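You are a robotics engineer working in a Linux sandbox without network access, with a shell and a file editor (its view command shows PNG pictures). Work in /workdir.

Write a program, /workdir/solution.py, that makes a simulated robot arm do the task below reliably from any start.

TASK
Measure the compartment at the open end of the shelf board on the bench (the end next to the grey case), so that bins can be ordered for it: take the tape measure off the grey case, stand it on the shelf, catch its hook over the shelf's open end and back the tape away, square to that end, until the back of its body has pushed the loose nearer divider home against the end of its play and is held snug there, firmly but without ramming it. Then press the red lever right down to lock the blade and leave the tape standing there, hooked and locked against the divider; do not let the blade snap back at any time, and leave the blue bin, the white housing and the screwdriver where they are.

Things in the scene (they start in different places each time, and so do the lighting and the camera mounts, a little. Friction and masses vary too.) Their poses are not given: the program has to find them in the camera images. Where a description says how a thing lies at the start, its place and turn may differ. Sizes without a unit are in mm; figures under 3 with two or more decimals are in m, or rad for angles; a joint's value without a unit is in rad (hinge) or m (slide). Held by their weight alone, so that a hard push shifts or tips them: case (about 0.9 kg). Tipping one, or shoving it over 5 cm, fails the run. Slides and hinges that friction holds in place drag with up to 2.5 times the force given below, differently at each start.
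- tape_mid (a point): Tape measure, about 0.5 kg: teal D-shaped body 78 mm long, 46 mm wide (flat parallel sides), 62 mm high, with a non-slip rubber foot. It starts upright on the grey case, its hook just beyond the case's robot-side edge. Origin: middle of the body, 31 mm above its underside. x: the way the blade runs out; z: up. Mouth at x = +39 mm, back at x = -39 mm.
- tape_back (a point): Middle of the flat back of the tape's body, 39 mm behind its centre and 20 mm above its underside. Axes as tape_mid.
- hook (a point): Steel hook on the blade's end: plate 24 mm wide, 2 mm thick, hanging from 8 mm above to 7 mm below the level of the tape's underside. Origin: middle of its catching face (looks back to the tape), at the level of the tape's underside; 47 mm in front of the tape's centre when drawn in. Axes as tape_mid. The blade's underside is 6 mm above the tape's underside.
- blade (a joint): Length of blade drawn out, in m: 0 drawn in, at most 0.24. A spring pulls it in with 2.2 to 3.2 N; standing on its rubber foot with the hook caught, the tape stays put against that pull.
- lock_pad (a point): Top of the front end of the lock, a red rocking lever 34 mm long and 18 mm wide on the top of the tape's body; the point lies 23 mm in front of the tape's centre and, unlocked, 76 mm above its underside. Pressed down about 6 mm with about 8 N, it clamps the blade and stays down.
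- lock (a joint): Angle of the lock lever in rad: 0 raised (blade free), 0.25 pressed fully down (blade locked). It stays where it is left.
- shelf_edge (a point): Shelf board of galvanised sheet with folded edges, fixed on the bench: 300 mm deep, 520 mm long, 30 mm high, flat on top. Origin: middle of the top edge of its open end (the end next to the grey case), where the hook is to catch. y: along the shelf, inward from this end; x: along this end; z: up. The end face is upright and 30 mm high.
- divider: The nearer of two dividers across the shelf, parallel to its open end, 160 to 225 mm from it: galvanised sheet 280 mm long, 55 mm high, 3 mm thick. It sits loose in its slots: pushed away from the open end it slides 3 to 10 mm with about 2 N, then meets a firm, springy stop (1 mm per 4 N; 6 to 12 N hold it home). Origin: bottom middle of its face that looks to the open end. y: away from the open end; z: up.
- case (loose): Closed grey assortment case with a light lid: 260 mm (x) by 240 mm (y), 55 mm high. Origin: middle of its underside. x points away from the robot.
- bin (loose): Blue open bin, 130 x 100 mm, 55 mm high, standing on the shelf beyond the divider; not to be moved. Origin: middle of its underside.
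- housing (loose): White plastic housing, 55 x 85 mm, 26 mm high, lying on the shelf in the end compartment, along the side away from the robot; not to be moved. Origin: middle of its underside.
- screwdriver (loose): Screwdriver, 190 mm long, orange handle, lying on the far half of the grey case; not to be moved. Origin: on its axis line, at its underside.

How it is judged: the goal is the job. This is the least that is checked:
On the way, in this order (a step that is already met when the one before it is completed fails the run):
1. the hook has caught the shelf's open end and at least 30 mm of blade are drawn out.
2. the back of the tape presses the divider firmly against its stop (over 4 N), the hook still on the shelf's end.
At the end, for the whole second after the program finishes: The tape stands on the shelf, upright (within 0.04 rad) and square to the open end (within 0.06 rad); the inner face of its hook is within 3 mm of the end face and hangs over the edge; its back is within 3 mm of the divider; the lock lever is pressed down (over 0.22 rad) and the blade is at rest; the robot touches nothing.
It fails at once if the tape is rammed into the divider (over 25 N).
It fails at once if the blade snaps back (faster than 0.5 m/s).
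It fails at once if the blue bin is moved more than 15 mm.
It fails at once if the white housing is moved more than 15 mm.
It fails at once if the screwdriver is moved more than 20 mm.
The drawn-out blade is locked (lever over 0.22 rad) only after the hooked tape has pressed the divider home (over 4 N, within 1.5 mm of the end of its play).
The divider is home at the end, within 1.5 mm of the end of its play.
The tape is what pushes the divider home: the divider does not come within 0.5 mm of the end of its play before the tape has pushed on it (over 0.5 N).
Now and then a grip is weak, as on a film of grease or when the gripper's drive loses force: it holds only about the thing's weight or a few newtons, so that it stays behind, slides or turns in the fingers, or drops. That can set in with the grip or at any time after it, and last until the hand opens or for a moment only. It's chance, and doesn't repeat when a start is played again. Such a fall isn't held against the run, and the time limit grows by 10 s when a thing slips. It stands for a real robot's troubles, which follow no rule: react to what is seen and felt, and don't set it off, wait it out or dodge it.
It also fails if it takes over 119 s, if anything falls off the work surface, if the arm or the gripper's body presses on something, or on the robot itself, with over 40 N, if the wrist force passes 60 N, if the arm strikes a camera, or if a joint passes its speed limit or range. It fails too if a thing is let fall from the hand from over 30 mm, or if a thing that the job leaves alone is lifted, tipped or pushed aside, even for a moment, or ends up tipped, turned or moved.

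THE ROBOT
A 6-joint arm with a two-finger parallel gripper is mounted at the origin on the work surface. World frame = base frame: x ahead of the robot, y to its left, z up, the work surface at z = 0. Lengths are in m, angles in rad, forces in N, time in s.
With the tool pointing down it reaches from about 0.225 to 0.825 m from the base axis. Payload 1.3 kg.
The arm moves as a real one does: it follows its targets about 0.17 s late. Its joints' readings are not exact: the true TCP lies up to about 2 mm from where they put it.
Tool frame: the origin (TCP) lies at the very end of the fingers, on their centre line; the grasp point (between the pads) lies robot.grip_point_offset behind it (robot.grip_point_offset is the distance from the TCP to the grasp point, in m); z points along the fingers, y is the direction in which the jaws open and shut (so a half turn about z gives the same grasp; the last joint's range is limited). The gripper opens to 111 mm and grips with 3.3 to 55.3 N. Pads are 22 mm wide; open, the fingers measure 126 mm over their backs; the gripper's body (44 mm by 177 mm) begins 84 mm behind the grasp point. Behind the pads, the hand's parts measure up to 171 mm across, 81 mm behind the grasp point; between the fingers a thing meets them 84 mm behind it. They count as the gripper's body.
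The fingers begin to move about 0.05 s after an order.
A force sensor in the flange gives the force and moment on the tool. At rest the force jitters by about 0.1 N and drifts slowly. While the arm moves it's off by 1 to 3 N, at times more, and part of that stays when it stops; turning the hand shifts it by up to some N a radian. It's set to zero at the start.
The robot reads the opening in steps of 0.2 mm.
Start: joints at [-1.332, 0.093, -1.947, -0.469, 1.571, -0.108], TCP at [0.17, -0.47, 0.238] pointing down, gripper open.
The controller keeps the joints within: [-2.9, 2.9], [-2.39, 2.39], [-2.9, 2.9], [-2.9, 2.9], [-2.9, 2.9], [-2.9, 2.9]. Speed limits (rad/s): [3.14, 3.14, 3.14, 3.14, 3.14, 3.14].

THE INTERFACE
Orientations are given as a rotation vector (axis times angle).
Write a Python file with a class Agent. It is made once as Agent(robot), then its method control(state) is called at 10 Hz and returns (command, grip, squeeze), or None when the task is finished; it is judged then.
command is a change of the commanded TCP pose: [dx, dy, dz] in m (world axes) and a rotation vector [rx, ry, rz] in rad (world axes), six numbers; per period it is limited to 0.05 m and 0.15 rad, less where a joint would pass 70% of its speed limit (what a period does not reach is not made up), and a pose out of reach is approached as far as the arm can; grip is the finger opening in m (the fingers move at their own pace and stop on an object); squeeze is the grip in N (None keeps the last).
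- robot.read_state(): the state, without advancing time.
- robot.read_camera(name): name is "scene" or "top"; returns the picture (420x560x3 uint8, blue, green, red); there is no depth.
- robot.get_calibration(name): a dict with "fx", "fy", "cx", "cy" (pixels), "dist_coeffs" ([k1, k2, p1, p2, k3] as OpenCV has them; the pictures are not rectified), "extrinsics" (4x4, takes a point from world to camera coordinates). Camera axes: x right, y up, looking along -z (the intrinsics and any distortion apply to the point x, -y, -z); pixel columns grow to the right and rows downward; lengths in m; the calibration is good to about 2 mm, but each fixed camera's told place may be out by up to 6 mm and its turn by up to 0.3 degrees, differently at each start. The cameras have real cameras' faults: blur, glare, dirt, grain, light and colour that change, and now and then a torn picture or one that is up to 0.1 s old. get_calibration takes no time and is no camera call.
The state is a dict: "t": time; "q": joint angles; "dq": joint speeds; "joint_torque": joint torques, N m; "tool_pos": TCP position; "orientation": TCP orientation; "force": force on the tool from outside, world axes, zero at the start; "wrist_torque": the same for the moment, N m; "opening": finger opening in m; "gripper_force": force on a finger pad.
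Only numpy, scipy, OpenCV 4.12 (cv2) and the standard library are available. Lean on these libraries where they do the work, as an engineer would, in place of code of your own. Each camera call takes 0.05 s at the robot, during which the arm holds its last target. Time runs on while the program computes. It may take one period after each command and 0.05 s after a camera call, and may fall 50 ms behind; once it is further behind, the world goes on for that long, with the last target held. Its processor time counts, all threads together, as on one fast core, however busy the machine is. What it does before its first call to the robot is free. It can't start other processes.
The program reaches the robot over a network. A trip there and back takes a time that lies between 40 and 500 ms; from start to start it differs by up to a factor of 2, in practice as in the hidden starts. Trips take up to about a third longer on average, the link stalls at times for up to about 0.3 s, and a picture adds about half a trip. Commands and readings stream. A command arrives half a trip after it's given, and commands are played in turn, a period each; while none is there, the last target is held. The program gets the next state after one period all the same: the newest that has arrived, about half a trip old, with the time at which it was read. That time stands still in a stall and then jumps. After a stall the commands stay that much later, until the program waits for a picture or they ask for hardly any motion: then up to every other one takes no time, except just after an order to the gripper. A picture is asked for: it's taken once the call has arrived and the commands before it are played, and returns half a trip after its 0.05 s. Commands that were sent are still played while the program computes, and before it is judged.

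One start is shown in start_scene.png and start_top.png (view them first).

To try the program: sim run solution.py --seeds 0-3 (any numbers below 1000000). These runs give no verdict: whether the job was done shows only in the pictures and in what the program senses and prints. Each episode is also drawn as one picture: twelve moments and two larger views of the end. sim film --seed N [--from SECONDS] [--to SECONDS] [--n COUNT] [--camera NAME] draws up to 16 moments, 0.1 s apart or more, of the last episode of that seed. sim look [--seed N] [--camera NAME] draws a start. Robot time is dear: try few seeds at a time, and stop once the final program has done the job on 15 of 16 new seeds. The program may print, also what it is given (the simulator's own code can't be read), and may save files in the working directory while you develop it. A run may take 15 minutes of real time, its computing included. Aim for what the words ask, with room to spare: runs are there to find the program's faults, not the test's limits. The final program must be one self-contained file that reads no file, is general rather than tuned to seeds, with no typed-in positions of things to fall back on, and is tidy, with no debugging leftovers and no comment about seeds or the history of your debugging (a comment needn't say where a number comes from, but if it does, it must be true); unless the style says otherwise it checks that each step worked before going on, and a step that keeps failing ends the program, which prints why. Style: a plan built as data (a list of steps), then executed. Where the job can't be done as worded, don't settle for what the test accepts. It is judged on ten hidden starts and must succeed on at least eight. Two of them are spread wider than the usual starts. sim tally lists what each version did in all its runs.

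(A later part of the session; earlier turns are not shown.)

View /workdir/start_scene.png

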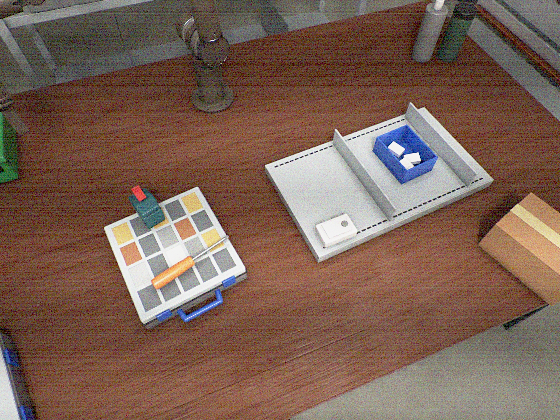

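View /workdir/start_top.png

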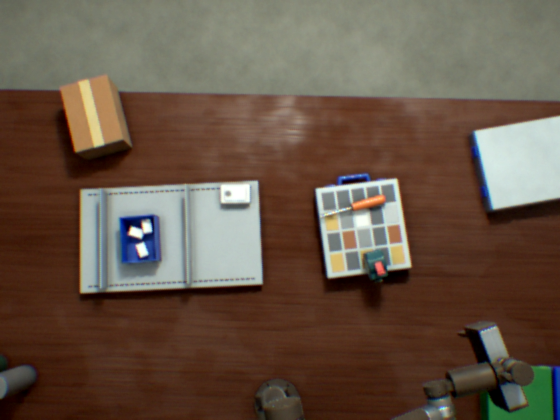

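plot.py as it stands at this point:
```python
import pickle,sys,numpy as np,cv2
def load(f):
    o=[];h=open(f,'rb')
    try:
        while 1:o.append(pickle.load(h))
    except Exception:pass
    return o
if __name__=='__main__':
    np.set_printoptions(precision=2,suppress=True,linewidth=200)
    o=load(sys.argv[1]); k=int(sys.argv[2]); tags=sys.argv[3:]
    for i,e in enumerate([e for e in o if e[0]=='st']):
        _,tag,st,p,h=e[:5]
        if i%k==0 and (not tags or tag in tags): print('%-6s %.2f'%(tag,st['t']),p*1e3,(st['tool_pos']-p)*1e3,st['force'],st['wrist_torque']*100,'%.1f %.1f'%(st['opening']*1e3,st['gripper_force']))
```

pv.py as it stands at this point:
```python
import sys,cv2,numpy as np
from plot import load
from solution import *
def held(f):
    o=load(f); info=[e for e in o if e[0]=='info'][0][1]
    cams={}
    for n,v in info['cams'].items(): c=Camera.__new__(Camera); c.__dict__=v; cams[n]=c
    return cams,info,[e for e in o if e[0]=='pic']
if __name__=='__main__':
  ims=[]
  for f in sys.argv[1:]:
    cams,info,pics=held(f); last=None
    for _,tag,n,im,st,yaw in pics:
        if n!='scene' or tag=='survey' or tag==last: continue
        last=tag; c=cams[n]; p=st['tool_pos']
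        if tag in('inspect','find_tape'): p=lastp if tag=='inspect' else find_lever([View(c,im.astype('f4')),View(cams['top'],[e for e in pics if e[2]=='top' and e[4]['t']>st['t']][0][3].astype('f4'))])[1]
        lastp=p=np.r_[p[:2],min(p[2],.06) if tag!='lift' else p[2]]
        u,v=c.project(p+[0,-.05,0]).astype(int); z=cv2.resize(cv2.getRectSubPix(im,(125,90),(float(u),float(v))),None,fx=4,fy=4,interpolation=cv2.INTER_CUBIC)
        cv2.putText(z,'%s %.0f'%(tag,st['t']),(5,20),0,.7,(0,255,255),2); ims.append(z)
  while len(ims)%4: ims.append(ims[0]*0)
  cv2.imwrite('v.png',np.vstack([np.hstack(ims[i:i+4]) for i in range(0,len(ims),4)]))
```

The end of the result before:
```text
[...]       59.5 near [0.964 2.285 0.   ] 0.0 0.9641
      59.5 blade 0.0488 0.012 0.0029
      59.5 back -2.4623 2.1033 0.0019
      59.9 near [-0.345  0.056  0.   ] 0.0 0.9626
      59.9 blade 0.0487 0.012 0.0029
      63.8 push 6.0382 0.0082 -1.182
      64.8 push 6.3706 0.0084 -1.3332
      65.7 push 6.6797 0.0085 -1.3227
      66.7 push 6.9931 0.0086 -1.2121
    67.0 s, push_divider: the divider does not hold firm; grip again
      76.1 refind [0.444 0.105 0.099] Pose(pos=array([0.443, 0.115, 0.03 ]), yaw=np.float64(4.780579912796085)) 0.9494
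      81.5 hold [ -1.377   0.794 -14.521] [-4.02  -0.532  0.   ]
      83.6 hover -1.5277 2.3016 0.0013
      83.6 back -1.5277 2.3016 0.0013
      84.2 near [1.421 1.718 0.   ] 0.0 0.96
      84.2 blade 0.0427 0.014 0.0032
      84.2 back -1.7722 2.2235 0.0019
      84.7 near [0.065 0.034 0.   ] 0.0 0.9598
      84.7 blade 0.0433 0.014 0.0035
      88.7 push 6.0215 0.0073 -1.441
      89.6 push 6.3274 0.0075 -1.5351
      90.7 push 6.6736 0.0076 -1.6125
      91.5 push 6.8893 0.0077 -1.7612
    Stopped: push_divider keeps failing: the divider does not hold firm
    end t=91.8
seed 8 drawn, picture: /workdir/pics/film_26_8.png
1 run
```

```bash
cd /workdir; python3 plot.py log/b_6283.pkl 2 push_divider let_go| head -80; python3 pv.py log/b_6283.pkl
```

View /workdir/v.png

```text
push_divider 29.52 [438.8  102.12  45.5 ] [ 0.13 -0.53  0.1 ] [ 7.26  4.95 -4.27] [-72.27  -3.16   0.33] 45.7 45.0
push_divider 30.14 [438.74 102.92  45.5 ] [ 0.19 -1.3   0.09] [ 7.06  4.58 -4.38] [-73.05  -4.96   1.16] 45.7 45.0
push_divider 30.39 [438.67 103.71  45.5 ] [ 0.24 -2.03  0.09] [ 7.52  4.7  -4.24] [-73.13  -6.98   1.92] 45.7 45.0
push_divider 30.55 [438.6  104.51  45.5 ] [ 0.22 -2.34  0.08] [ 7.82  5.32 -4.13] [-72.91  -9.45   4.47] 45.7 45.0
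push_divider 30.76 [438.54 105.31  45.5 ] [ 0.01 -2.3  -0.04] [ 8.2   5.16 -4.92] [-67.39 -12.94   5.7 ] 45.7 45.0
push_divider 30.99 [438.47 106.1   45.5 ] [ 0.17 -2.12 -0.01] [ 8.02  5.28 -5.54] [-66.36  -8.47   4.02] 45.7 45.0
push_divider 31.19 [438.4 106.9  45.5] [ 0.09 -2.14 -0.01] [ 7.94  5.48 -5.04] [-66.57 -10.57   4.45] 45.7 45.0
push_divider 31.37 [438.33 107.7   45.5 ] [ 0.22 -2.2   0.06] [ 7.96  5.32 -4.67] [-65.91  -5.99   1.29] 45.7 45.0
push_divider 31.57 [438.27 108.5   45.5 ] [ 0.15 -2.28  0.05] [ 7.88  5.13 -5.13] [-65.31  -6.42   2.64] 45.7 45.0
push_divider 31.72 [438.2  109.29  45.5 ] [ 0.17 -2.65  0.07] [ 7.57  5.53 -5.15] [-64.21  -5.51   2.85] 45.7 45.0
push_divider 31.98 [438.13 110.09  45.5 ] [ 0.15 -2.42  0.15] [ 7.94  4.86 -5.86] [-61.98  -4.26   2.75] 45.7 45.0
push_divider 32.15 [438.07 110.89  45.5 ] [ 0.22 -2.78 -0.1 ] [ 7.55  5.22 -5.18] [-67.79  -3.38  -0.28] 45.7 45.0
push_divider 32.39 [438.   111.68  45.5 ] [ 0.26 -3.24 -0.1 ] [ 7.8   4.01 -5.14] [-79.07  -5.47   2.01] 45.7 45.0
push_divider 32.58 [437.97 112.08  45.5 ] [ 0.28 -3.37 -0.1 ] [ 7.38  3.39 -5.81] [-88.58  -8.75   4.42] 45.7 45.0
push_divider 32.78 [437.93 112.48  45.5 ] [ 0.2  -2.65 -0.07] [ 8.15  3.07 -6.02] [-91.53 -18.04   4.05] 45.7 45.0
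push_divider 32.99 [437.9  112.88  45.5 ] [ 0.11 -1.85 -0.02] [ 7.52  3.48 -6.67] [-95.72 -20.14   1.53] 45.7 45.0
push_divider 33.18 [437.87 113.28  45.5 ] [ 0.08 -1.57  0.03] [ 8.44  3.65 -6.46] [-98.61 -16.63   1.29] 45.7 45.0
push_divider 33.38 [437.83 113.68  45.5 ] [ 0.05 -1.45  0.06] [ 7.84  3.77 -6.37] [-98.74 -14.27   0.05] 45.7 45.0
push_divider 33.58 [437.8  114.08  45.5 ] [ 0.05 -1.39  0.09] [ 8.02  3.07 -6.6 ] [-101.1   -11.87   -0.22] 45.7 45.0
push_divider 33.79 [437.77 114.47  45.5 ] [ 0.06 -1.27  0.05] [ 6.77  2.63 -3.65] [-104.44   12.46   -1.27] 45.7 45.0
push_divider 33.99 [437.73 114.87  45.5 ] [ 0.08 -1.3   0.03] [ 6.63  2.67 -3.84] [-104.94   14.74   -1.96] 45.7 45.0
push_divider 34.18 [437.7  115.27  45.5 ] [ 0.09 -1.34  0.03] [ 6.55  2.64 -3.92] [-105.63   14.29   -3.09] 45.7 45.0
push_divider 34.39 [437.67 115.67  45.5 ] [ 0.09 -1.35  0.05] [ 6.59  3.3  -4.52] [-106.31   10.98   -4.02] 45.7 45.0
push_divider 34.58 [437.63 116.07  45.5 ] [ 0.08 -1.37  0.05] [ 6.78  3.41 -4.41] [-105.73    8.65   -4.49] 45.7 45.0
push_divider 34.77 [437.6  116.47  45.5 ] [ 0.08 -1.39  0.06] [ 7.2   3.5  -5.16] [-104.77    6.07   -4.84] 45.7 45.0
push_divider 34.97 [437.57 116.87  45.5 ] [ 0.08 -1.4   0.07] [ 7.68  3.31 -5.34] [-106.17    3.59   -4.3 ] 45.7 45.0
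push_divider 35.19 [437.53 117.27  45.5 ] [ 0.15 -1.45 -0.01] [ 6.56  3.01 -3.64] [-111.28   19.48   -6.77] 45.7 45.0
push_divider 35.33 [437.5  117.66  45.5 ] [ 0.17 -1.78 -0.01] [ 6.91  2.68 -3.86] [-114.86   19.32   -6.18] 45.7 45.0
push_divider 35.58 [437.47 118.06  45.5 ] [ 0.21 -2.05 -0.02] [ 6.87  2.48 -3.44] [-120.5    20.5    -5.19] 45.7 45.0
push_divider 35.77 [437.43 118.46  45.5 ] [ 0.25 -2.36 -0.04] [ 6.67  2.13 -3.75] [-125.48   20.76   -3.59] 45.7 45.0
push_divider 35.99 [437.4  118.86  45.5 ] [ 0.28 -2.65 -0.06] [ 6.78  1.81 -3.5 ] [-130.19   16.83   -1.81] 45.7 45.0
push_divider 36.18 [437.37 119.26  45.5 ] [ 0.31 -2.95 -0.05] [ 6.68  1.39 -3.7 ] [-133.52   18.17   -1.49] 45.7 45.0
push_divider 36.38 [437.33 119.66  45.5 ] [ 0.33 -3.25 -0.05] [ 6.71  0.88 -4.14] [-137.46   17.04    0.66] 45.7 45.0
push_divider 36.57 [437.3  120.06  45.5 ] [ 0.35 -3.57 -0.05] [ 6.58  0.85 -4.02] [-141.12   16.64    1.64] 45.7 45.0
push_divider 36.79 [437.27 120.45  45.5 ] [ 0.38 -3.86 -0.04] [ 6.49  0.39 -3.91] [-145.39   15.65    3.49] 45.7 45.0
push_divider 36.94 [437.23 120.85  45.5 ] [ 0.41 -4.18 -0.04] [ 6.41 -0.36 -3.64] [-149.44   15.25    4.86] 45.7 45.0
push_divider 37.17 [437.2  121.25  45.5 ] [ 0.43 -4.47 -0.04] [ 6.79 -0.81 -3.98] [-153.73   13.7     5.98] 45.7 45.0
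push_divider 37.39 [437.17 121.65  45.5 ] [ 0.46 -4.77 -0.04] [ 6.78 -1.22 -4.44] [-157.95   13.56    5.84] 45.7 45.0
push_divider 37.59 [437.13 122.05  45.5 ] [ 0.48 -5.08 -0.  ] [ 6.45 -2.03 -3.92] [-165.1    20.28    5.48] 45.7 45.0
push_divider 37.77 [437.13 122.05  45.5 ] [ 0.47 -5.02  0.02] [ 6.18 -1.55 -4.02] [-167.93   17.05    5.17] 45.7 45.0
push_divider 37.99 [437.13 122.05  45.5 ] [ 0.46 -4.93  0.05] [ 6.01 -2.18 -3.88] [-172.61   16.63    5.01] 45.7 45.0
push_divider 38.19 [437.13 122.05  45.5 ] [ 0.45 -4.89  0.07] [ 6.35 -2.33 -3.47] [-176.94   17.4     4.76] 45.7 45.0
push_divider 38.39 [437.12 122.22  45.5 ] [ 0.46 -5.05  0.07] [ 6.32 -2.12 -3.94] [-176.36   16.62    5.37] 45.7 45.0
push_divider 38.57 [437.08 122.73  45.5 ] [ 0.51 -5.56  0.08] [ 6.22 -2.13 -3.68] [-176.84   17.11    4.83] 45.7 45.0
push_divider 38.79 [437.08 122.73  45.5 ] [ 0.51 -5.56  0.07] [ 6.19 -2.25 -3.51] [-176.69   17.5     4.81] 45.7 45.0
push_divider 38.98 [437.08 122.73  45.5 ] [ 0.64 -5.52 -0.12] [ 6.23 -1.94 -3.3 ] [-181.33   22.47    4.17] 45.7 45.0
push_divider 39.17 [437.08 122.73  45.5 ] [ 0.67 -5.42 -0.17] [ 5.98 -2.24 -2.88] [-187.12   28.48    3.58] 45.7 45.0
push_divider 39.34 [437.07 122.87  45.5 ] [ 0.69 -5.55 -0.18] [ 6.2  -2.56 -2.87] [-186.6    28.42    4.28] 45.7 45.0
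push_divider 39.58 [437.03 123.29  45.5 ] [ 0.72 -5.96 -0.18] [ 5.63 -2.07 -2.76] [-187.33   27.78    4.06] 45.7 45.0
push_divider 39.77 [437.03 123.29  45.5 ] [ 0.72 -5.96 -0.18] [ 6.4  -2.07 -2.77] [-186.76   28.28    3.83] 45.7 45.0
push_divider 39.97 [437.03 123.29  45.5 ] [ 0.72 -5.97 -0.18] [ 6.32 -2.34 -2.95] [-185.98   23.75    5.39] 45.7 45.0
push_divider 40.19 [437.03 123.29  45.5 ] [ 0.71 -5.87 -0.16] [ 6.67 -2.56 -3.05] [-189.74   19.39    5.25] 45.7 45.0
push_divider 40.39 [437.   123.67  45.5 ] [ 0.74 -6.24 -0.16] [ 6.55 -2.94 -3.26] [-190.96   18.29    5.69] 45.7 45.0
push_divider 40.59 [436.99 123.8   45.5 ] [ 0.75 -6.37 -0.16] [ 6.6  -2.58 -3.12] [-190.46   18.46    5.75] 45.7 45.0
push_divider 40.77 [436.99 123.8   45.5 ] [ 0.75 -6.37 -0.16] [ 6.64 -3.16 -2.83] [-189.77   19.13    5.03] 45.7 45.0
push_divider 40.98 [436.99 123.8   45.5 ] [ 0.76 -6.3  -0.16] [ 6.54 -3.28 -3.33] [-195.42   26.49    4.99] 45.7 45.0
push_divider 41.19 [436.99 123.8   45.5 ] [ 0.76 -6.27 -0.13] [ 6.19 -3.06 -2.63] [-198.1    28.45    4.98] 45.7 45.0
push_divider 41.35 [436.96 124.1   45.5 ] [ 0.79 -6.58 -0.13] [ 6.09 -2.86 -2.84] [-198.09   28.21    4.1 ] 45.7 45.0
let_go 41.58 [436.95 124.2   45.5 ] [ 0.8  -6.68 -0.13] [ 6.18 -2.99 -3.01] [-198.76   28.21    4.74] 45.7 45.0
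let_go 41.78 [436.95 124.2   45.5 ] [ 0.8  -6.68 -0.13] [ 6.11 -3.18 -3.16] [-198.01   29.      4.54] 45.7 45.0
let_go 41.85 [436.95 124.2   45.5 ] [ 0.79 -6.68 -0.14] [ 6.49 -3.07 -2.96] [-197.49   24.27    4.89] 45.7 45.0
let_go 42.12 [436.95 124.2   45.5 ] [ 0.79 -6.68 -0.14] [ 6.2  -2.98 -3.16] [-197.36   24.37    5.7 ] 45.7 45.0
let_go 42.39 [436.95 124.2   45.5 ] [ 0.8  -6.68 -0.13] [ 6.14 -2.66 -3.25] [-197.22   24.55    5.11] 45.7 45.0
let_go 42.52 [436.95 124.2   45.5 ] [ 0.79 -6.67 -0.14] [ 6.02 -3.13 -3.04] [-197.63   23.78    5.19] 45.7 45.0
let_go 42.73 [436.95 124.2   45.5 ] [ 0.77 -6.05 -0.1 ] [ 6.87 -2.56 -3.86] [-197.4    22.39    4.03] 45.9 8.0
let_go 42.94 [436.95 124.2   44.  ] [ 0.76 -6.03  1.4 ] [ 6.43 -2.69 -3.97] [-197.45   21.14    3.58] 45.9 8.0
let_go 43.16 [436.95 124.2   44.  ] [ 0.76 -6.02  1.41] [ 6.78 -2.47 -3.52] [-198.22   21.59    4.27] 45.9 8.0
let_go 43.37 [436.95 124.2   44.  ] [ 0.8  -6.01  1.34] [ 6.06 -2.59 -2.84] [-200.31   29.74    3.99] 45.9 8.0
let_go 43.59 [436.95 124.2   44.  ] [ 1.12 -5.81  0.24] [ 7.21 -1.33 -1.86] [-194.31    7.04    2.96] 45.9 8.0
let_go 43.77 [436.95 124.2   44.  ] [ 1.13 -5.79  0.16] [ 6.58 -1.32 -1.25] [-195.61   20.09    3.9 ] 45.9 8.0
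let_go 43.98 [436.95 124.2   44.  ] [ 1.13 -5.79  0.15] [ 6.38 -1.52 -1.02] [-195.08   21.53    4.04] 45.9 8.0
let_go 44.18 [436.95 124.2   44.  ] [1.05 8.27 1.91] [ 7.91 10.95  0.53] [22.91 -5.29  3.86] 49.5 0.0
let_go 44.38 [436.95 124.2   44.  ] [2.35 2.49 2.21] [ 7.55  7.29 -0.23] [-20.26   0.66   2.31] 76.7 0.0
let_go 44.56 [436.95 124.2   44.  ] [0.94 7.06 1.72] [ 7.28  8.   -0.63] [-0.23  4.51  4.91] 79.8 0.0
let_go 44.79 [436.95 124.2   44.  ] [-0.18  6.76  1.23] [7.36 8.15 0.27] [-0.19  2.37  4.77] 80.1 0.0
let_go 44.98 [436.95 124.2   44.  ] [-1.23  6.51  0.31] [6.88 7.65 0.76] [-1.36  0.98  3.97] 80.1 0.0
let_go 45.17 [436.95 124.2   44.  ] [-1.56  6.52  0.03] [6.87 7.83 0.88] [-0.01  0.26  4.05] 80.1 0.0
push_divider 60.04 [439.62 115.96  47.13] [ 0.14 -0.99 -0.07] [ 7.54  5.31 -6.6 ] [-39.58  -0.01   3.69] 45.7 45.0
push_divider 60.17 [439.55 116.75  47.13] [ 0.21 -1.79 -0.07] [ 7.79  5.05 -6.79] [-39.73   0.33   4.33] 45.7 45.0
push_divider 60.41 [439.49 117.55  47.13] [ 0.25 -2.54 -0.07] [ 8.    5.01 -6.58] [-41.44  -1.55   4.58] 45.7 45.0
Exception ignored on flushing sys.stdout:
BrokenPipeError: [Errno 32] Broken pipe
```

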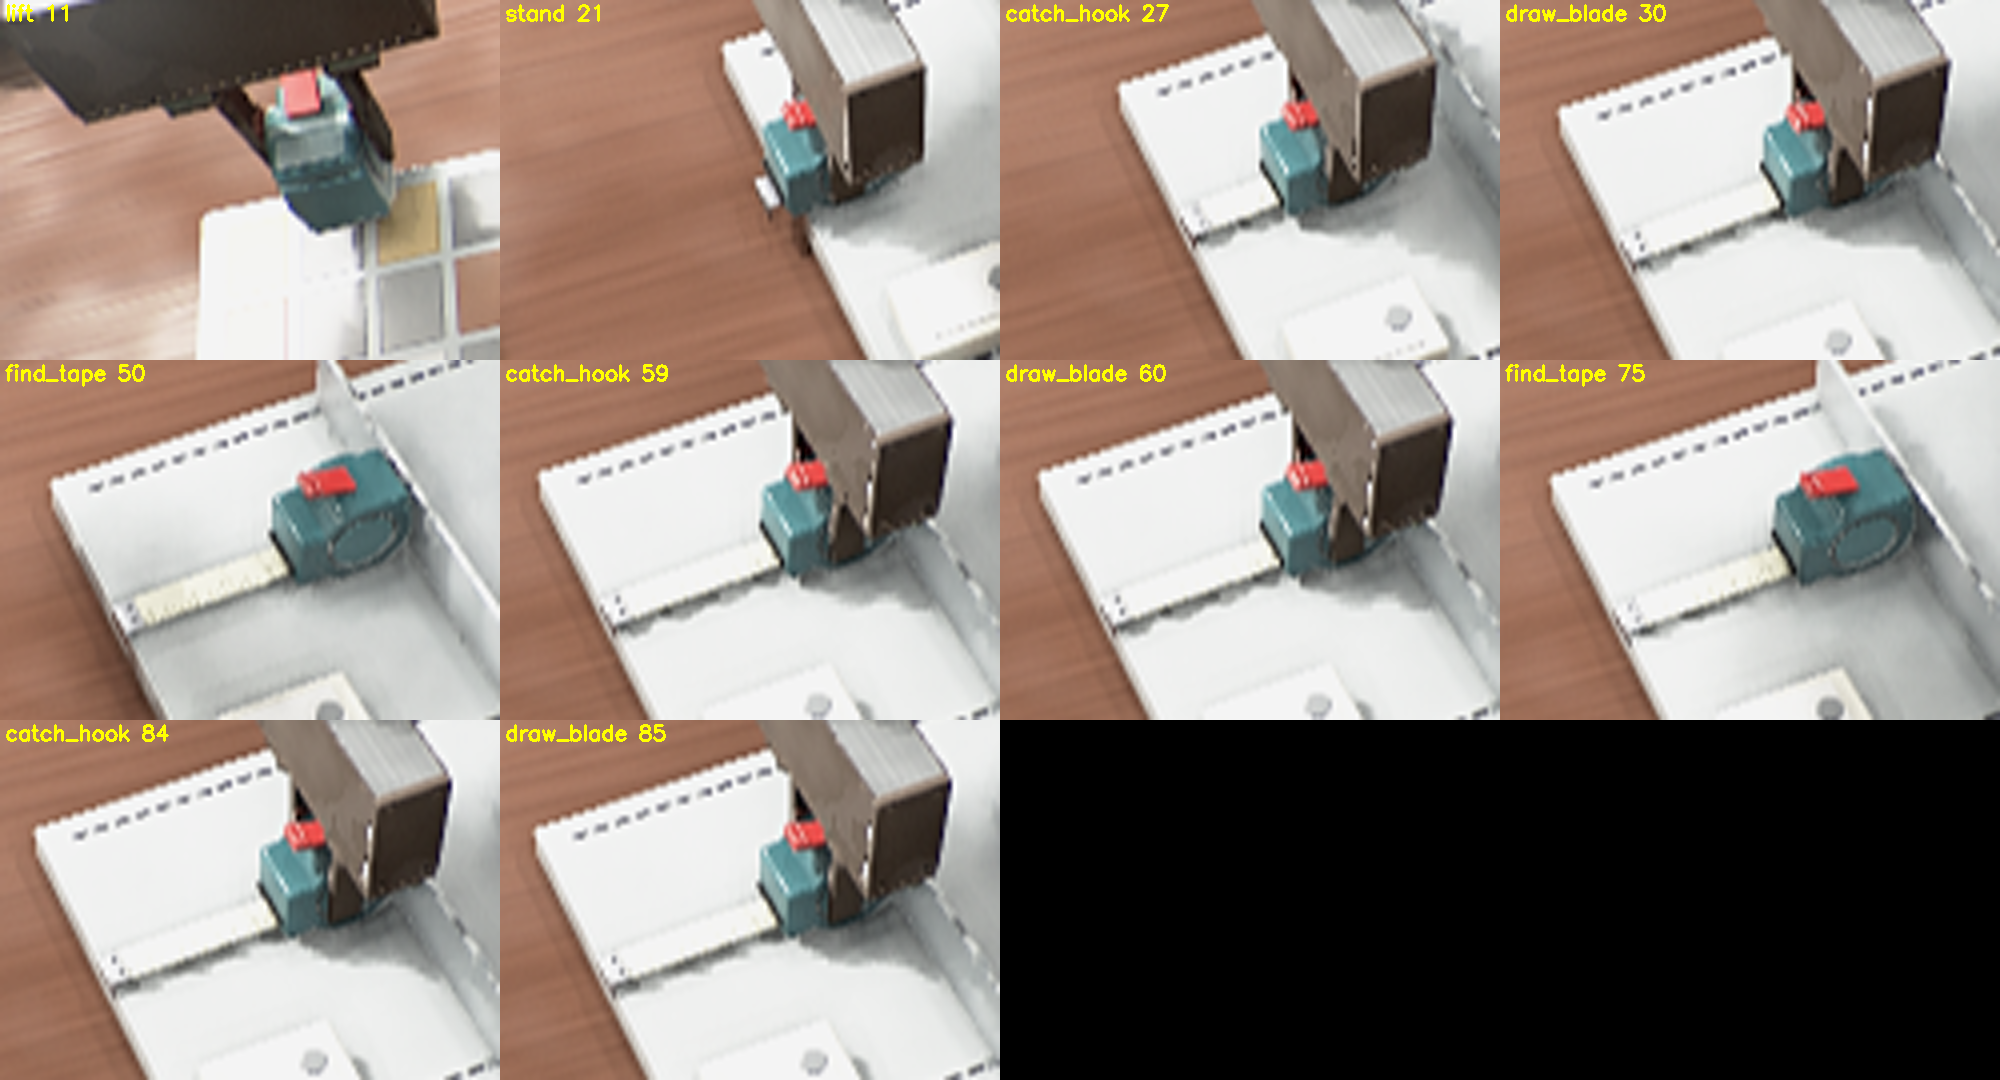

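```bash
cd /workdir; cat > ori.py <<'E'
from plot import load
import numpy as np,sys
from scipy.spatial.transform import Rotation as R
np.set_printoptions(precision=1,suppress=True,linewidth=200)
o=[e for e in load(sys.argv[1]) if e[0]=='st']; k=int(sys.argv[2])
for i,(_,tag,st,p,h) in enumerate(o):
    if tag in sys.argv[3:] and i%k==0:
        Z=R.from_rotvec([0,0,h]); m=(Z.inv()*R.from_rotvec(st['orientation'])).as_matrix()
        print(tag[:6],'%.1f'%st['t'],'pitch %.1f roll %.1f yaw %.1f'%(-m[0,2]*1e3,m[1,2]*1e3,np.arctan(m[1,0]/m[0,0])*1e3),st['tool_pos']*1e3,'err',Z.inv().apply(st['tool_pos']-p)*1e3,'F',Z.inv().apply(st['force']),'Ft',Z.inv().apply(np.cross([0,0,1],st['wrist_torque']))[:2]/.185,'%.1f %.0f'%(st['opening']*1e3,st['gripper_force']))
E
python3 ori.py log/b_6283.pkl 3 hover catch_hook draw_blade push_divider let_go | head -125
```

```text
hover 21.0 pitch -8.4 roll 1.3 yaw -1.5 [448.6  -8.9  43.5] err [ 2.1  0.3 -1.5] F [-8.7  2.2  5. ] Ft [-0.5 -6.4] 45.7 45
hover 21.4 pitch -8.4 roll 1.3 yaw -1.5 [448.6  -8.9  43.5] err [ 2.1  0.3 -2. ] F [-8.6  2.2  4.9] Ft [-0.5 -6.4] 45.7 45
hover 21.6 pitch -1.0 roll -0.1 yaw -1.3 [448.6  -9.   43.6] err [ 2.2  0.3 -1.9] F [-7.4  8.5  1.5] Ft [1.8 1.3] 45.7 45
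hover 21.9 pitch 9.8 roll -4.1 yaw -3.8 [447.3  -9.2  43.9] err [ 2.2 -1.  -1.6] F [-6.9  9.6 -2. ] Ft [1.  2.7] 45.7 45
hover 22.3 pitch 10.8 roll -6.4 yaw -5.1 [446.3  -8.9  44.1] err [ 1.9 -1.9 -1.4] F [-6.9  8.  -3.9] Ft [1.1 0.7] 45.7 45
hover 22.5 pitch 12.6 roll -6.6 yaw -15.0 [446.2  -7.   44.2] err [-0.  -1.9 -1.3] F [-7.5  8.2 -5. ] Ft [0.7 0.2] 45.7 45
hover 22.9 pitch 14.0 roll -6.4 yaw -13.8 [446.3  -6.2  44.3] err [-0.8 -1.7 -1.2] F [-7.1  8.2 -5.3] Ft [ 0.2 -0. ] 45.7 45
hover 23.2 pitch 14.2 roll -4.9 yaw -13.5 [447.1  -6.   44.7] err [-0.9 -0.9 -0.8] F [-7.7  7.9 -5. ] Ft [ 0.2 -0. ] 45.7 45
catch_ 23.4 pitch 14.4 roll -4.7 yaw -13.4 [447.2  -6.   44.8] err [ 1.1 -0.8 -0.7] F [-7.9  7.9 -5.3] Ft [0.1 0. ] 45.7 45
catch_ 23.7 pitch 14.2 roll -4.6 yaw -13.5 [447.2  -6.   44.8] err [ 6.9 -0.8 -0.7] F [-7.6  7.7 -5.1] Ft [ 0.2 -0. ] 45.7 45
catch_ 24.0 pitch 13.3 roll -4.0 yaw -5.0 [447.3  -4.2  45.2] err [14.  -0.6 -0.3] F [-6.7  8.  -5.6] Ft [0.1 0. ] 45.7 45
catch_ 24.4 pitch 11.3 roll 0.4 yaw -1.5 [448.4   2.   46. ] err [18.7  0.9  0.5] F [-7.6  7.5 -6.1] Ft [0.1 0.1] 45.7 45
catch_ 24.6 pitch 10.7 roll 2.6 yaw -1.1 [448.8   9.   46.6] err [23.3  1.8  1.1] F [-7.3  7.8 -5.3] Ft [ 0.2 -0.1] 45.7 45
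catch_ 24.9 pitch 6.2 roll 2.4 yaw 3.1 [447.3  19.9  46.6] err [23.1  1.2  1.1] F [-5.2  9.1 -4.5] Ft [3.1 0.9] 45.7 45
catch_ 25.2 pitch 9.0 roll 0.0 yaw 0.7 [445.5  29.9  45.9] err [21.9  0.2  0.4] F [-4.4  8.8 -5.1] Ft [3.2 0.6] 45.7 45
catch_ 25.6 pitch 10.4 roll -0.7 yaw -0.5 [444.1  43.5  45.8] err [13.9 -0.1  0.3] F [-3.8  7.8 -4.5] Ft [3.4 0.4] 45.7 45
catch_ 25.9 pitch 10.9 roll -0.5 yaw -0.6 [443.2  52.1  45.8] err [ 7.3 -0.2  0.3] F [-4.9  8.2 -4.9] Ft [3.4 0.4] 45.7 45
catch_ 26.1 pitch 11.4 roll -0.5 yaw -0.5 [442.8  56.3  45.8] err [ 3.1 -0.4  0.3] F [-4.6  8.  -4. ] Ft [3.3 0.5] 45.7 45
catch_ 26.4 pitch 11.6 roll -0.5 yaw -0.6 [442.4  59.3  45.8] err [ 0.1 -0.5  0.3] F [-5.3  9.5 -4.6] Ft [3.3 0.8] 45.7 45
draw_b 27.2 pitch 11.6 roll -0.5 yaw -0.9 [442.4  59.4  45.8] err [ 1.5 -0.5  0.3] F [-5.   8.9 -5. ] Ft [3.2 0.8] 45.7 45
draw_b 27.5 pitch 10.9 roll -0.6 yaw -5.4 [442.9  59.2  45.6] err [8.7 0.1 0.1] F [-5.5  8.5 -4.1] Ft [ 3.5 -0.1] 45.7 45
draw_b 27.8 pitch 10.3 roll -0.6 yaw -5.8 [442.6  62.4  45.6] err [16.3  0.2  0.1] F [-4.9  8.  -4.2] Ft [ 3.8 -0.1] 45.7 45
draw_b 28.1 pitch 9.9 roll -0.3 yaw -5.3 [441.9  70.9  45.6] err [19.2  0.3  0.1] F [-4.8  7.1 -4.2] Ft [ 3.9 -0.2] 45.7 45
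draw_b 28.4 pitch 10.5 roll -0.1 yaw -2.8 [440.8  81.9  45.6] err [16.8  0.2  0.1] F [-4.1  7.7 -4.4] Ft [ 4.  -0.5] 45.7 45
draw_b 28.7 pitch 11.1 roll -0.4 yaw -1.3 [439.8  92.7  45.6] err [9.1 0.2 0.1] F [-4.5  7.4 -4.7] Ft [ 3.9 -0.5] 45.7 45
draw_b 29.0 pitch 11.5 roll -0.6 yaw -0.8 [439.1  99.3  45.6] err [2.4 0.1 0.1] F [-4.5  8.  -4.3] Ft [ 3.9 -0.3] 45.7 45
draw_b 29.3 pitch 11.5 roll -0.6 yaw -0.8 [438.9 101.5  45.6] err [0.2 0.1 0.1] F [-4.6  7.8 -4.1] Ft [ 3.9 -0.2] 45.7 45
push_d 30.1 pitch 11.4 roll -0.6 yaw -0.8 [438.9 101.6  45.6] err [0.9 0.1 0.1] F [-4.6  7.6 -4.3] Ft [ 3.9 -0. ] 45.7 45
push_d 30.4 pitch 11.4 roll -0.6 yaw -0.8 [438.9 101.7  45.6] err [2.  0.1 0.1] F [-4.1  7.9 -4.2] Ft [4. 0.] 45.7 45
push_d 30.6 pitch 11.3 roll -0.7 yaw -0.4 [438.8 102.5  45.6] err [ 2.4 -0.   0.1] F [-4.4  8.5 -4.3] Ft [4.  0.2] 45.7 45
push_d 31.0 pitch 11.9 roll -1.0 yaw -1.3 [438.6 104.   45.5] err [ 2.1 -0.  -0. ] F [-4.6  8.4 -5.5] Ft [3.6 0.2] 45.7 45
push_d 31.3 pitch 11.9 roll -1.0 yaw -0.7 [438.4 105.1  45.5] err [ 2.2 -0.1 -0. ] F [-4.5  8.2 -5.1] Ft [3.7 0.3] 45.7 45
push_d 31.6 pitch 11.7 roll -1.0 yaw -1.1 [438.4 106.2  45.6] err [ 2.3 -0.   0.1] F [-4.5  8.3 -5.1] Ft [3.5 0.1] 45.7 45
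push_d 31.9 pitch 11.6 roll -0.8 yaw -1.0 [438.3 107.3  45.6] err [ 2.4 -0.1  0.1] F [-4.4  8.3 -5.5] Ft [ 3.4 -0. ] 45.7 45
push_d 32.1 pitch 10.6 roll -1.1 yaw -1.2 [438.3 108.1  45.4] err [ 2.8 -0.  -0.1] F [-4.6  8.  -5.2] Ft [ 3.7 -0.1] 45.7 45
push_d 32.5 pitch 8.6 roll -1.2 yaw -1.5 [438.3 108.5  45.4] err [ 3.3 -0.  -0.1] F [-3.1  7.5 -5.3] Ft [ 4.5 -0. ] 45.7 45
push_d 32.8 pitch 8.4 roll -1.1 yaw -1.5 [438.1 109.8  45.4] err [ 2.7 -0.  -0.1] F [-2.4  8.4 -6. ] Ft [5.  0.6] 45.7 45
push_d 33.1 pitch 9.9 roll -1.0 yaw -1.3 [438.  111.4  45.5] err [ 1.7 -0.1  0. ] F [-3.3  8.2 -6.8] Ft [5.3 0.6] 45.7 45
push_d 33.4 pitch 10.6 roll -0.9 yaw -1.1 [437.9 112.2  45.6] err [ 1.5 -0.1  0.1] F [-3.1  8.1 -6.4] Ft [5.4 0.3] 45.7 45
push_d 33.7 pitch 11.0 roll -0.8 yaw -1.1 [437.8 112.9  45.6] err [ 1.3 -0.1  0.1] F [-2.2  7.  -5.2] Ft [ 5.5 -0.4] 45.7 45
push_d 34.0 pitch 11.1 roll -0.8 yaw -1.1 [437.8 113.6  45.5] err [ 1.3 -0.   0. ] F [-2.1  6.8 -3.8] Ft [ 5.6 -1.3] 45.7 45
push_d 34.3 pitch 11.1 roll -0.9 yaw -1.1 [437.8 114.1  45.5] err [ 1.4 -0.   0. ] F [-2.5  6.8 -4.2] Ft [ 5.6 -1.2] 45.7 45
push_d 34.6 pitch 11.1 roll -0.9 yaw -1.1 [437.7 114.7  45.6] err [ 1.4 -0.   0.1] F [-2.8  7.  -4.4] Ft [ 5.7 -0.9] 45.7 45
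push_d 34.9 pitch 11.1 roll -0.9 yaw -1.1 [437.7 115.3  45.6] err [ 1.4 -0.   0.1] F [-3.1  7.3 -4.9] Ft [ 5.7 -0.7] 45.7 45
push_d 35.2 pitch 10.7 roll -0.8 yaw -1.3 [437.7 115.8  45.5] err [ 1.5  0.  -0. ] F [-2.5  6.8 -3.6] Ft [ 5.9 -1.6] 45.7 45
push_d 35.5 pitch 9.9 roll -0.8 yaw -1.4 [437.7 116.   45.5] err [ 1.9  0.  -0. ] F [-2.   6.8 -3.6] Ft [ 6.3 -1.6] 45.7 45
push_d 35.8 pitch 9.1 roll -0.8 yaw -1.7 [437.7 116.1  45.5] err [ 2.4  0.1 -0. ] F [-1.6  6.8 -3.7] Ft [ 6.7 -1.7] 45.7 45
push_d 36.1 pitch 8.3 roll -0.9 yaw -1.9 [437.7 116.3  45.4] err [ 2.8  0.1 -0.1] F [-0.8  7.  -3.4] Ft [ 7.  -1.6] 45.7 45
push_d 36.4 pitch 7.5 roll -1.0 yaw -2.0 [437.7 116.4  45.5] err [ 3.3  0.1 -0. ] F [-0.3  6.8 -4.1] Ft [ 7.3 -1.5] 45.7 45
push_d 36.7 pitch 6.7 roll -1.0 yaw -2.1 [437.7 116.5  45.5] err [ 3.7  0.1 -0. ] F [ 0.2  6.7 -4. ] Ft [ 7.7 -1.5] 45.7 45
push_d 36.9 pitch 6.0 roll -1.0 yaw -2.1 [437.6 116.7  45.5] err [ 4.2  0.1 -0. ] F [ 0.9  6.4 -3.6] Ft [ 8.  -1.5] 45.7 45
push_d 37.3 pitch 5.2 roll -1.1 yaw -2.2 [437.6 116.8  45.5] err [ 4.6  0.1 -0. ] F [ 1.7  6.2 -3.9] Ft [ 8.3 -1.4] 45.7 45
push_d 37.6 pitch 4.2 roll -1.0 yaw -2.3 [437.6 117.   45.5] err [ 5.1  0.1 -0. ] F [ 2.6  6.3 -3.9] Ft [ 8.8 -1.8] 45.7 45
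push_d 37.9 pitch 3.2 roll -0.8 yaw -2.4 [437.6 117.1  45.5] err [5.  0.1 0. ] F [ 2.6  6.  -4. ] Ft [ 9.1 -1.7] 45.7 45
push_d 38.2 pitch 2.0 roll -0.6 yaw -2.6 [437.6 117.2  45.6] err [4.9 0.  0.1] F [ 2.9  6.1 -3.5] Ft [ 9.5 -1.7] 45.7 45
push_d 38.5 pitch 2.0 roll -0.6 yaw -2.6 [437.6 117.2  45.6] err [5.4 0.  0.1] F [ 2.4  5.9 -3.6] Ft [ 9.5 -1.7] 45.7 45
push_d 38.8 pitch 2.0 roll -0.6 yaw -2.6 [437.6 117.2  45.6] err [5.6 0.  0.1] F [ 2.8  6.  -3.5] Ft [ 9.4 -1.7] 45.7 45
push_d 39.1 pitch 0.7 roll -0.8 yaw -3.6 [437.8 117.3  45.3] err [ 5.5  0.2 -0.2] F [ 2.9  5.7 -3. ] Ft [ 9.9 -2.2] 45.7 45
push_d 39.3 pitch 0.5 roll -0.8 yaw -3.6 [437.8 117.3  45.3] err [ 5.6  0.2 -0.2] F [ 3.1  6.  -2.9] Ft [ 9.9 -2.4] 45.7 45
push_d 39.7 pitch 0.5 roll -0.8 yaw -3.6 [437.8 117.3  45.3] err [ 6.   0.2 -0.2] F [ 2.9  5.7 -2.9] Ft [ 9.9 -2.4] 45.7 45
push_d 40.0 pitch 0.5 roll -0.9 yaw -3.7 [437.8 117.3  45.3] err [ 6.   0.2 -0.2] F [ 2.9  6.1 -3. ] Ft [ 9.9 -2.1] 45.7 45
push_d 40.3 pitch -0.4 roll -0.8 yaw -3.7 [437.7 117.4  45.3] err [ 6.   0.2 -0.2] F [ 3.2  6.4 -3.4] Ft [10.2 -1.9] 45.7 45
push_d 40.6 pitch -0.4 roll -0.8 yaw -3.7 [437.7 117.4  45.3] err [ 6.4  0.2 -0.2] F [ 3.1  6.4 -3.1] Ft [10.2 -1.9] 45.7 45
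push_d 40.9 pitch -0.5 roll -0.8 yaw -3.7 [437.7 117.4  45.3] err [ 6.4  0.2 -0.2] F [ 3.3  6.4 -3.4] Ft [10.2 -1.8] 45.7 45
push_d 41.2 pitch -1.6 roll -0.7 yaw -3.7 [437.8 117.5  45.4] err [ 6.3  0.2 -0.1] F [ 3.6  5.9 -2.6] Ft [10.5 -2.4] 45.7 45
push_d 41.5 pitch -1.6 roll -0.7 yaw -3.7 [437.8 117.5  45.4] err [ 6.7  0.2 -0.1] F [ 3.6  6.  -3.3] Ft [10.5 -2.4] 45.7 45
let_go 41.8 pitch -1.6 roll -0.7 yaw -3.7 [437.8 117.5  45.4] err [ 6.7  0.2 -0.1] F [ 3.7  5.8 -3.2] Ft [10.5 -2.5] 45.7 45
let_go 42.0 pitch -1.6 roll -0.9 yaw -3.7 [437.7 117.5  45.4] err [ 6.7  0.2 -0.1] F [ 3.6  5.7 -3.4] Ft [10.5 -2.2] 45.7 45
let_go 42.4 pitch -1.6 roll -0.8 yaw -3.7 [437.8 117.5  45.4] err [ 6.7  0.2 -0.1] F [ 3.2  5.9 -3.2] Ft [10.5 -2.2] 45.7 45
let_go 42.6 pitch -1.2 roll -0.8 yaw -3.0 [437.7 118.1  45.4] err [ 6.1  0.3 -0.1] F [ 3.3  6.5 -3.6] Ft [10.4 -2.1] 45.9 8
let_go 42.9 pitch -1.6 roll -0.7 yaw -3.0 [437.7 118.2  45.4] err [6.1 0.3 1.4] F [ 3.2  6.2 -4. ] Ft [10.5 -2. ] 45.9 8
let_go 43.3 pitch -1.6 roll -0.7 yaw -3.0 [437.7 118.2  45.4] err [6.1 0.3 1.4] F [ 3.1  6.4 -3.7] Ft [10.6 -2.1] 45.9 8
let_go 43.6 pitch -1.3 roll -2.1 yaw -4.6 [438.1 118.4  44.2] err [5.9 0.6 0.2] F [ 1.9  7.1 -1.9] Ft [10.4 -1.3] 45.9 8
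let_go 43.9 pitch -1.3 roll -2.0 yaw -4.6 [438.1 118.4  44.2] err [5.9 0.6 0.2] F [ 1.9  6.4 -1.2] Ft [10.5 -2.1] 45.9 8
let_go 44.2 pitch 46.2 roll 1.8 yaw 2.8 [438.  132.5  45.9] err [-8.2  1.7  1.9] F [-10.2   8.8   0.5] Ft [-1.2  0.4] 49.5 0
let_go 44.5 pitch 23.1 roll 5.6 yaw 11.7 [438.8 130.3  46.2] err [-5.9  2.3  2.2] F [-7.5  8.   0.9] Ft [0.  0.1] 79.6 0
let_go 44.8 pitch 15.2 roll 2.7 yaw 13.9 [436.8 131.   45.2] err [-6.7  0.4  1.2] F [-7.5  8.   0.3] Ft [-0.  -0.1] 80.1 0
let_go 45.1 pitch 14.8 roll -0.4 yaw 12.9 [435.5 130.7  44.1] err [-6.6 -0.9  0.1] F [-7.5  7.8  0.7] Ft [ 0.1 -0. ] 80.1 0
hover 56.9 pitch -1.3 roll -1.7 yaw -6.7 [439.  113.9  44.6] err [ 1.1 -0.8 -1. ] F [-6.9  5.4  3.6] Ft [ 0.1 -3.6] 45.7 45
hover 57.2 pitch -0.8 roll -1.7 yaw -5.1 [439.  113.9  44.6] err [ 1.2 -0.8 -2.6] F [-7.   5.2  3.1] Ft [ 0.2 -3.4] 45.7 45
hover 57.5 pitch 1.4 roll -2.1 yaw -0.6 [439.1 113.8  44.6] err [ 1.3 -0.7 -2.6] F [-7.2  5.2  3.7] Ft [ 0.3 -3.4] 45.7 45
hover 57.8 pitch 5.4 roll -4.5 yaw 3.0 [438.9 113.5  44.7] err [ 1.6 -0.9 -2.5] F [-7.2  8.6 -0.7] Ft [1.2 1.2] 45.7 45
hover 58.1 pitch 2.0 roll -6.7 yaw 2.7 [439.2 108.2  44.8] err [ 6.9 -1.  -2.4] F [-4.6  9.8 -5. ] Ft [3.9 1.7] 45.7 45
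hover 58.4 pitch 9.1 roll -5.7 yaw -2.6 [438.6 111.6  45.6] err [ 3.4 -1.3 -1.6] F [-5.1  8.7 -5.9] Ft [2.6 1.4] 45.7 45
hover 58.7 pitch 10.8 roll -5.0 yaw -1.8 [438.3 114.4  46. ] err [ 0.7 -1.4 -1.1] F [-4.6  8.8 -6.9] Ft [2.2 0.6] 45.7 45
push_d 59.0 pitch 11.7 roll -2.9 yaw -5.7 [438.9 114.9  46.4] err [ 0.6 -0.8 -0.7] F [-5.3  8.3 -7.4] Ft [ 2.  -0.1] 45.7 45
push_d 60.2 pitch 11.6 roll -0.3 yaw -11.7 [439.8 115.   47.1] err [ 1.8  0.1 -0.1] F [-4.4  8.2 -6.8] Ft [ 2.1 -0.2] 45.7 45
push_d 60.5 pitch 11.7 roll -0.2 yaw -11.2 [439.6 115.5  47.1] err [ 2.5 -0.  -0.1] F [-4.5  8.4 -6.7] Ft [ 2.1 -0.1] 45.7 45
push_d 60.8 pitch 10.4 roll -0.8 yaw -5.8 [439.3 116.2  47. ] err [ 2.9 -0.3 -0.2] F [-4.3  6.8 -7. ] Ft [ 2.4 -1.3] 45.7 45
push_d 61.1 pitch 7.9 roll 0.8 yaw -2.4 [440.  116.6  47.4] err [3.6 0.4 0.3] F [-3.8  7.  -6.7] Ft [ 3.3 -1.2] 45.7 45
push_d 61.4 pitch 4.9 roll 1.4 yaw -0.5 [440.  117.   47.5] err [3.8 0.5 0.4] F [-2.7  6.9 -6.6] Ft [ 4.8 -1.3] 45.7 45
push_d 61.7 pitch 3.1 roll 1.7 yaw -0.4 [440.  117.2  47.6] err [4.2 0.5 0.5] F [-1.3  6.5 -6.7] Ft [ 5.6 -1.5] 45.7 45
push_d 62.0 pitch 2.1 roll 1.8 yaw -0.5 [440.  117.4  47.6] err [4.6 0.5 0.5] F [-1.1  5.7 -6.2] Ft [ 6.1 -1.8] 45.7 45
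push_d 62.3 pitch 1.2 roll 1.9 yaw -0.6 [440.  117.5  47.6] err [5.1 0.5 0.5] F [-0.2  6.1 -6.4] Ft [ 6.5 -2. ] 45.7 45
push_d 62.6 pitch 0.1 roll 2.1 yaw -0.7 [440.  117.6  47.7] err [5.6 0.5 0.6] F [ 0.   5.8 -6.3] Ft [ 7.  -2.2] 45.7 45
push_d 62.9 pitch -0.8 roll 2.2 yaw -0.8 [440.  117.8  47.7] err [6.  0.5 0.6] F [ 0.6  5.5 -6. ] Ft [ 7.4 -2.4] 45.7 45
push_d 63.2 pitch -1.7 roll 2.3 yaw -0.8 [440.  117.9  47.7] err [6.1 0.5 0.6] F [ 1.1  5.6 -5.8] Ft [ 7.9 -2.4] 45.7 45
push_d 63.5 pitch -2.8 roll 2.4 yaw -1.0 [440.  118.   47.7] err [6.  0.5 0.6] F [ 1.6  5.6 -5.8] Ft [ 8.2 -2.6] 45.7 45
push_d 63.8 pitch -2.9 roll 2.4 yaw -1.0 [440.  118.   47.8] err [6.1 0.5 0.6] F [ 1.5  5.9 -5.9] Ft [ 8.2 -2.6] 45.7 45
push_d 64.1 pitch -2.9 roll 2.4 yaw -1.0 [440.  118.   47.8] err [6.7 0.5 0.6] F [ 1.7  5.8 -5.7] Ft [ 8.2 -2.5] 45.7 45
push_d 64.4 pitch -3.4 roll 2.5 yaw -1.1 [439.9 118.1  47.8] err [6.6 0.5 0.6] F [ 2.1  5.4 -6. ] Ft [ 8.4 -2.4] 45.7 45
push_d 64.7 pitch -4.1 roll 2.6 yaw -1.2 [439.9 118.2  47.8] err [6.6 0.5 0.6] F [ 2.3  6.  -5.9] Ft [ 8.5 -2.1] 45.7 45
push_d 65.0 pitch -4.1 roll 2.6 yaw -1.3 [439.9 118.2  47.8] err [7.2 0.5 0.6] F [ 2.2  6.  -5.6] Ft [ 8.6 -2.1] 45.7 45
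push_d 65.3 pitch -4.1 roll 2.6 yaw -1.3 [439.9 118.2  47.8] err [7.2 0.5 0.6] F [ 1.9  6.1 -5.9] Ft [ 8.5 -2.1] 45.7 45
push_d 65.6 pitch -5.2 roll 2.6 yaw -1.4 [439.9 118.3  47.8] err [7.1 0.5 0.7] F [ 2.5  5.2 -5.5] Ft [ 8.9 -2.6] 45.7 45
push_d 65.9 pitch -5.2 roll 2.6 yaw -1.4 [439.9 118.3  47.8] err [7.7 0.5 0.7] F [ 2.4  5.7 -5.9] Ft [ 8.9 -2.6] 45.7 45
push_d 66.2 pitch -5.2 roll 2.6 yaw -1.4 [439.9 118.3  47.8] err [7.7 0.5 0.7] F [ 3.   5.4 -5.8] Ft [ 8.9 -2.6] 45.7 45
push_d 66.5 pitch -6.1 roll 2.8 yaw -1.6 [439.9 118.4  47.8] err [7.6 0.5 0.7] F [ 3.2  6.1 -6. ] Ft [ 9.2 -2.3] 45.7 45
push_d 66.8 pitch -6.2 roll 2.8 yaw -1.6 [439.9 118.4  47.8] err [7.9 0.5 0.7] F [ 3.3  5.8 -5.6] Ft [ 9.2 -2.4] 45.7 45
let_go 67.1 pitch -6.2 roll 2.8 yaw -1.6 [439.9 118.4  47.8] err [8.1 0.5 0.7] F [ 3.5  5.9 -5.6] Ft [ 9.2 -2.4] 45.7 45
let_go 67.4 pitch -6.7 roll 2.9 yaw -1.7 [439.9 118.5  47.8] err [8.  0.5 0.7] F [ 3.7  6.4 -6.1] Ft [ 9.4 -2.2] 45.7 45
let_go 67.7 pitch -7.0 roll 3.0 yaw -1.7 [439.9 118.5  47.8] err [8.  0.5 0.7] F [ 3.8  6.  -6.8] Ft [ 9.4 -2.1] 45.7 45
let_go 68.0 pitch -6.7 roll 3.4 yaw -1.6 [439.9 119.1  48. ] err [7.4 0.6 0.9] F [ 1.8  4.8 -4.7] Ft [ 9.4 -3.5] 45.9 8
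let_go 68.3 pitch -7.4 roll 3.5 yaw -1.6 [439.9 119.1  48. ] err [7.4 0.6 2.4] F [ 2.1  5.2 -4.9] Ft [ 9.7 -3.2] 45.9 8
let_go 68.6 pitch -7.4 roll 3.5 yaw -1.6 [439.9 119.1  48. ] err [7.4 0.6 2.4] F [ 2.1  5.2 -4.8] Ft [ 9.7 -3.2] 45.9 8
let_go 68.9 pitch -7.4 roll 3.6 yaw -1.6 [439.9 119.1  48. ] err [7.4 0.6 2.4] F [ 1.9  4.8 -5.1] Ft [ 9.7 -3.4] 45.9 8
let_go 69.2 pitch -7.4 roll 4.0 yaw -2.0 [440.  119.1  48. ] err [7.3 0.6 2.4] F [ 1.9  4.7 -6. ] Ft [ 9.7 -3.6] 45.9 8
let_go 69.5 pitch -7.4 roll 4.0 yaw -2.0 [440.  119.1  48. ] err [7.3 0.6 2.4] F [ 2.   4.5 -5.8] Ft [ 9.7 -3.6] 45.9 8
let_go 69.8 pitch 15.4 roll 15.9 yaw 7.7 [443.5 129.1  50.7] err [-2.3  4.9  5. ] F [-7.2  7.8 -0.3] Ft [0.1 0. ] 79.2 0
let_go 70.1 pitch 15.6 roll 4.3 yaw 9.8 [439.5 131.3  47. ] err [-4.9  1.2  1.3] F [-8.3  8.6 -0.2] Ft [-0.1 -0. ] 80.1 0
let_go 70.4 pitch 14.7 roll 0.6 yaw 9.0 [438.  131.   45.9] err [-4.6 -0.4  0.2] F [-7.7  8.  -0.1] Ft [-0. -0.] 80.1 0
hover 81.6 pitch -0.9 roll -1.8 yaw -5.4 [442.6 113.8  44.5] err [ 1.4 -0.8 -2.6] F [-8.   5.8  2.5] Ft [ 0.1 -3.2] 45.7 45
hover 82.0 pitch -0.5 roll -1.8 yaw -3.2 [442.6 113.8  44.5] err [ 1.5 -0.7 -2.6] F [-7.9  5.6  2.9] Ft [ 0.1 -3.2] 45.7 45
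hover 82.3 pitch 3.9 roll -3.2 yaw -0.2 [442.6 113.7  44.5] err [ 1.5 -0.7 -2.6] F [-8.7  6.1  5.3] Ft [ 0.9 -2.3] 45.7 45
hover 82.5 pitch 5.5 roll -5.7 yaw 4.3 [442.2 112.7  44.7] err [ 2.5 -1.2 -2.4] F [-7.5  8.9 -1.4] Ft [1.8 0.8] 45.7 45
Exception ignored on flushing sys.stdout:
BrokenPipeError: [Errno 32] Broken pipe
```

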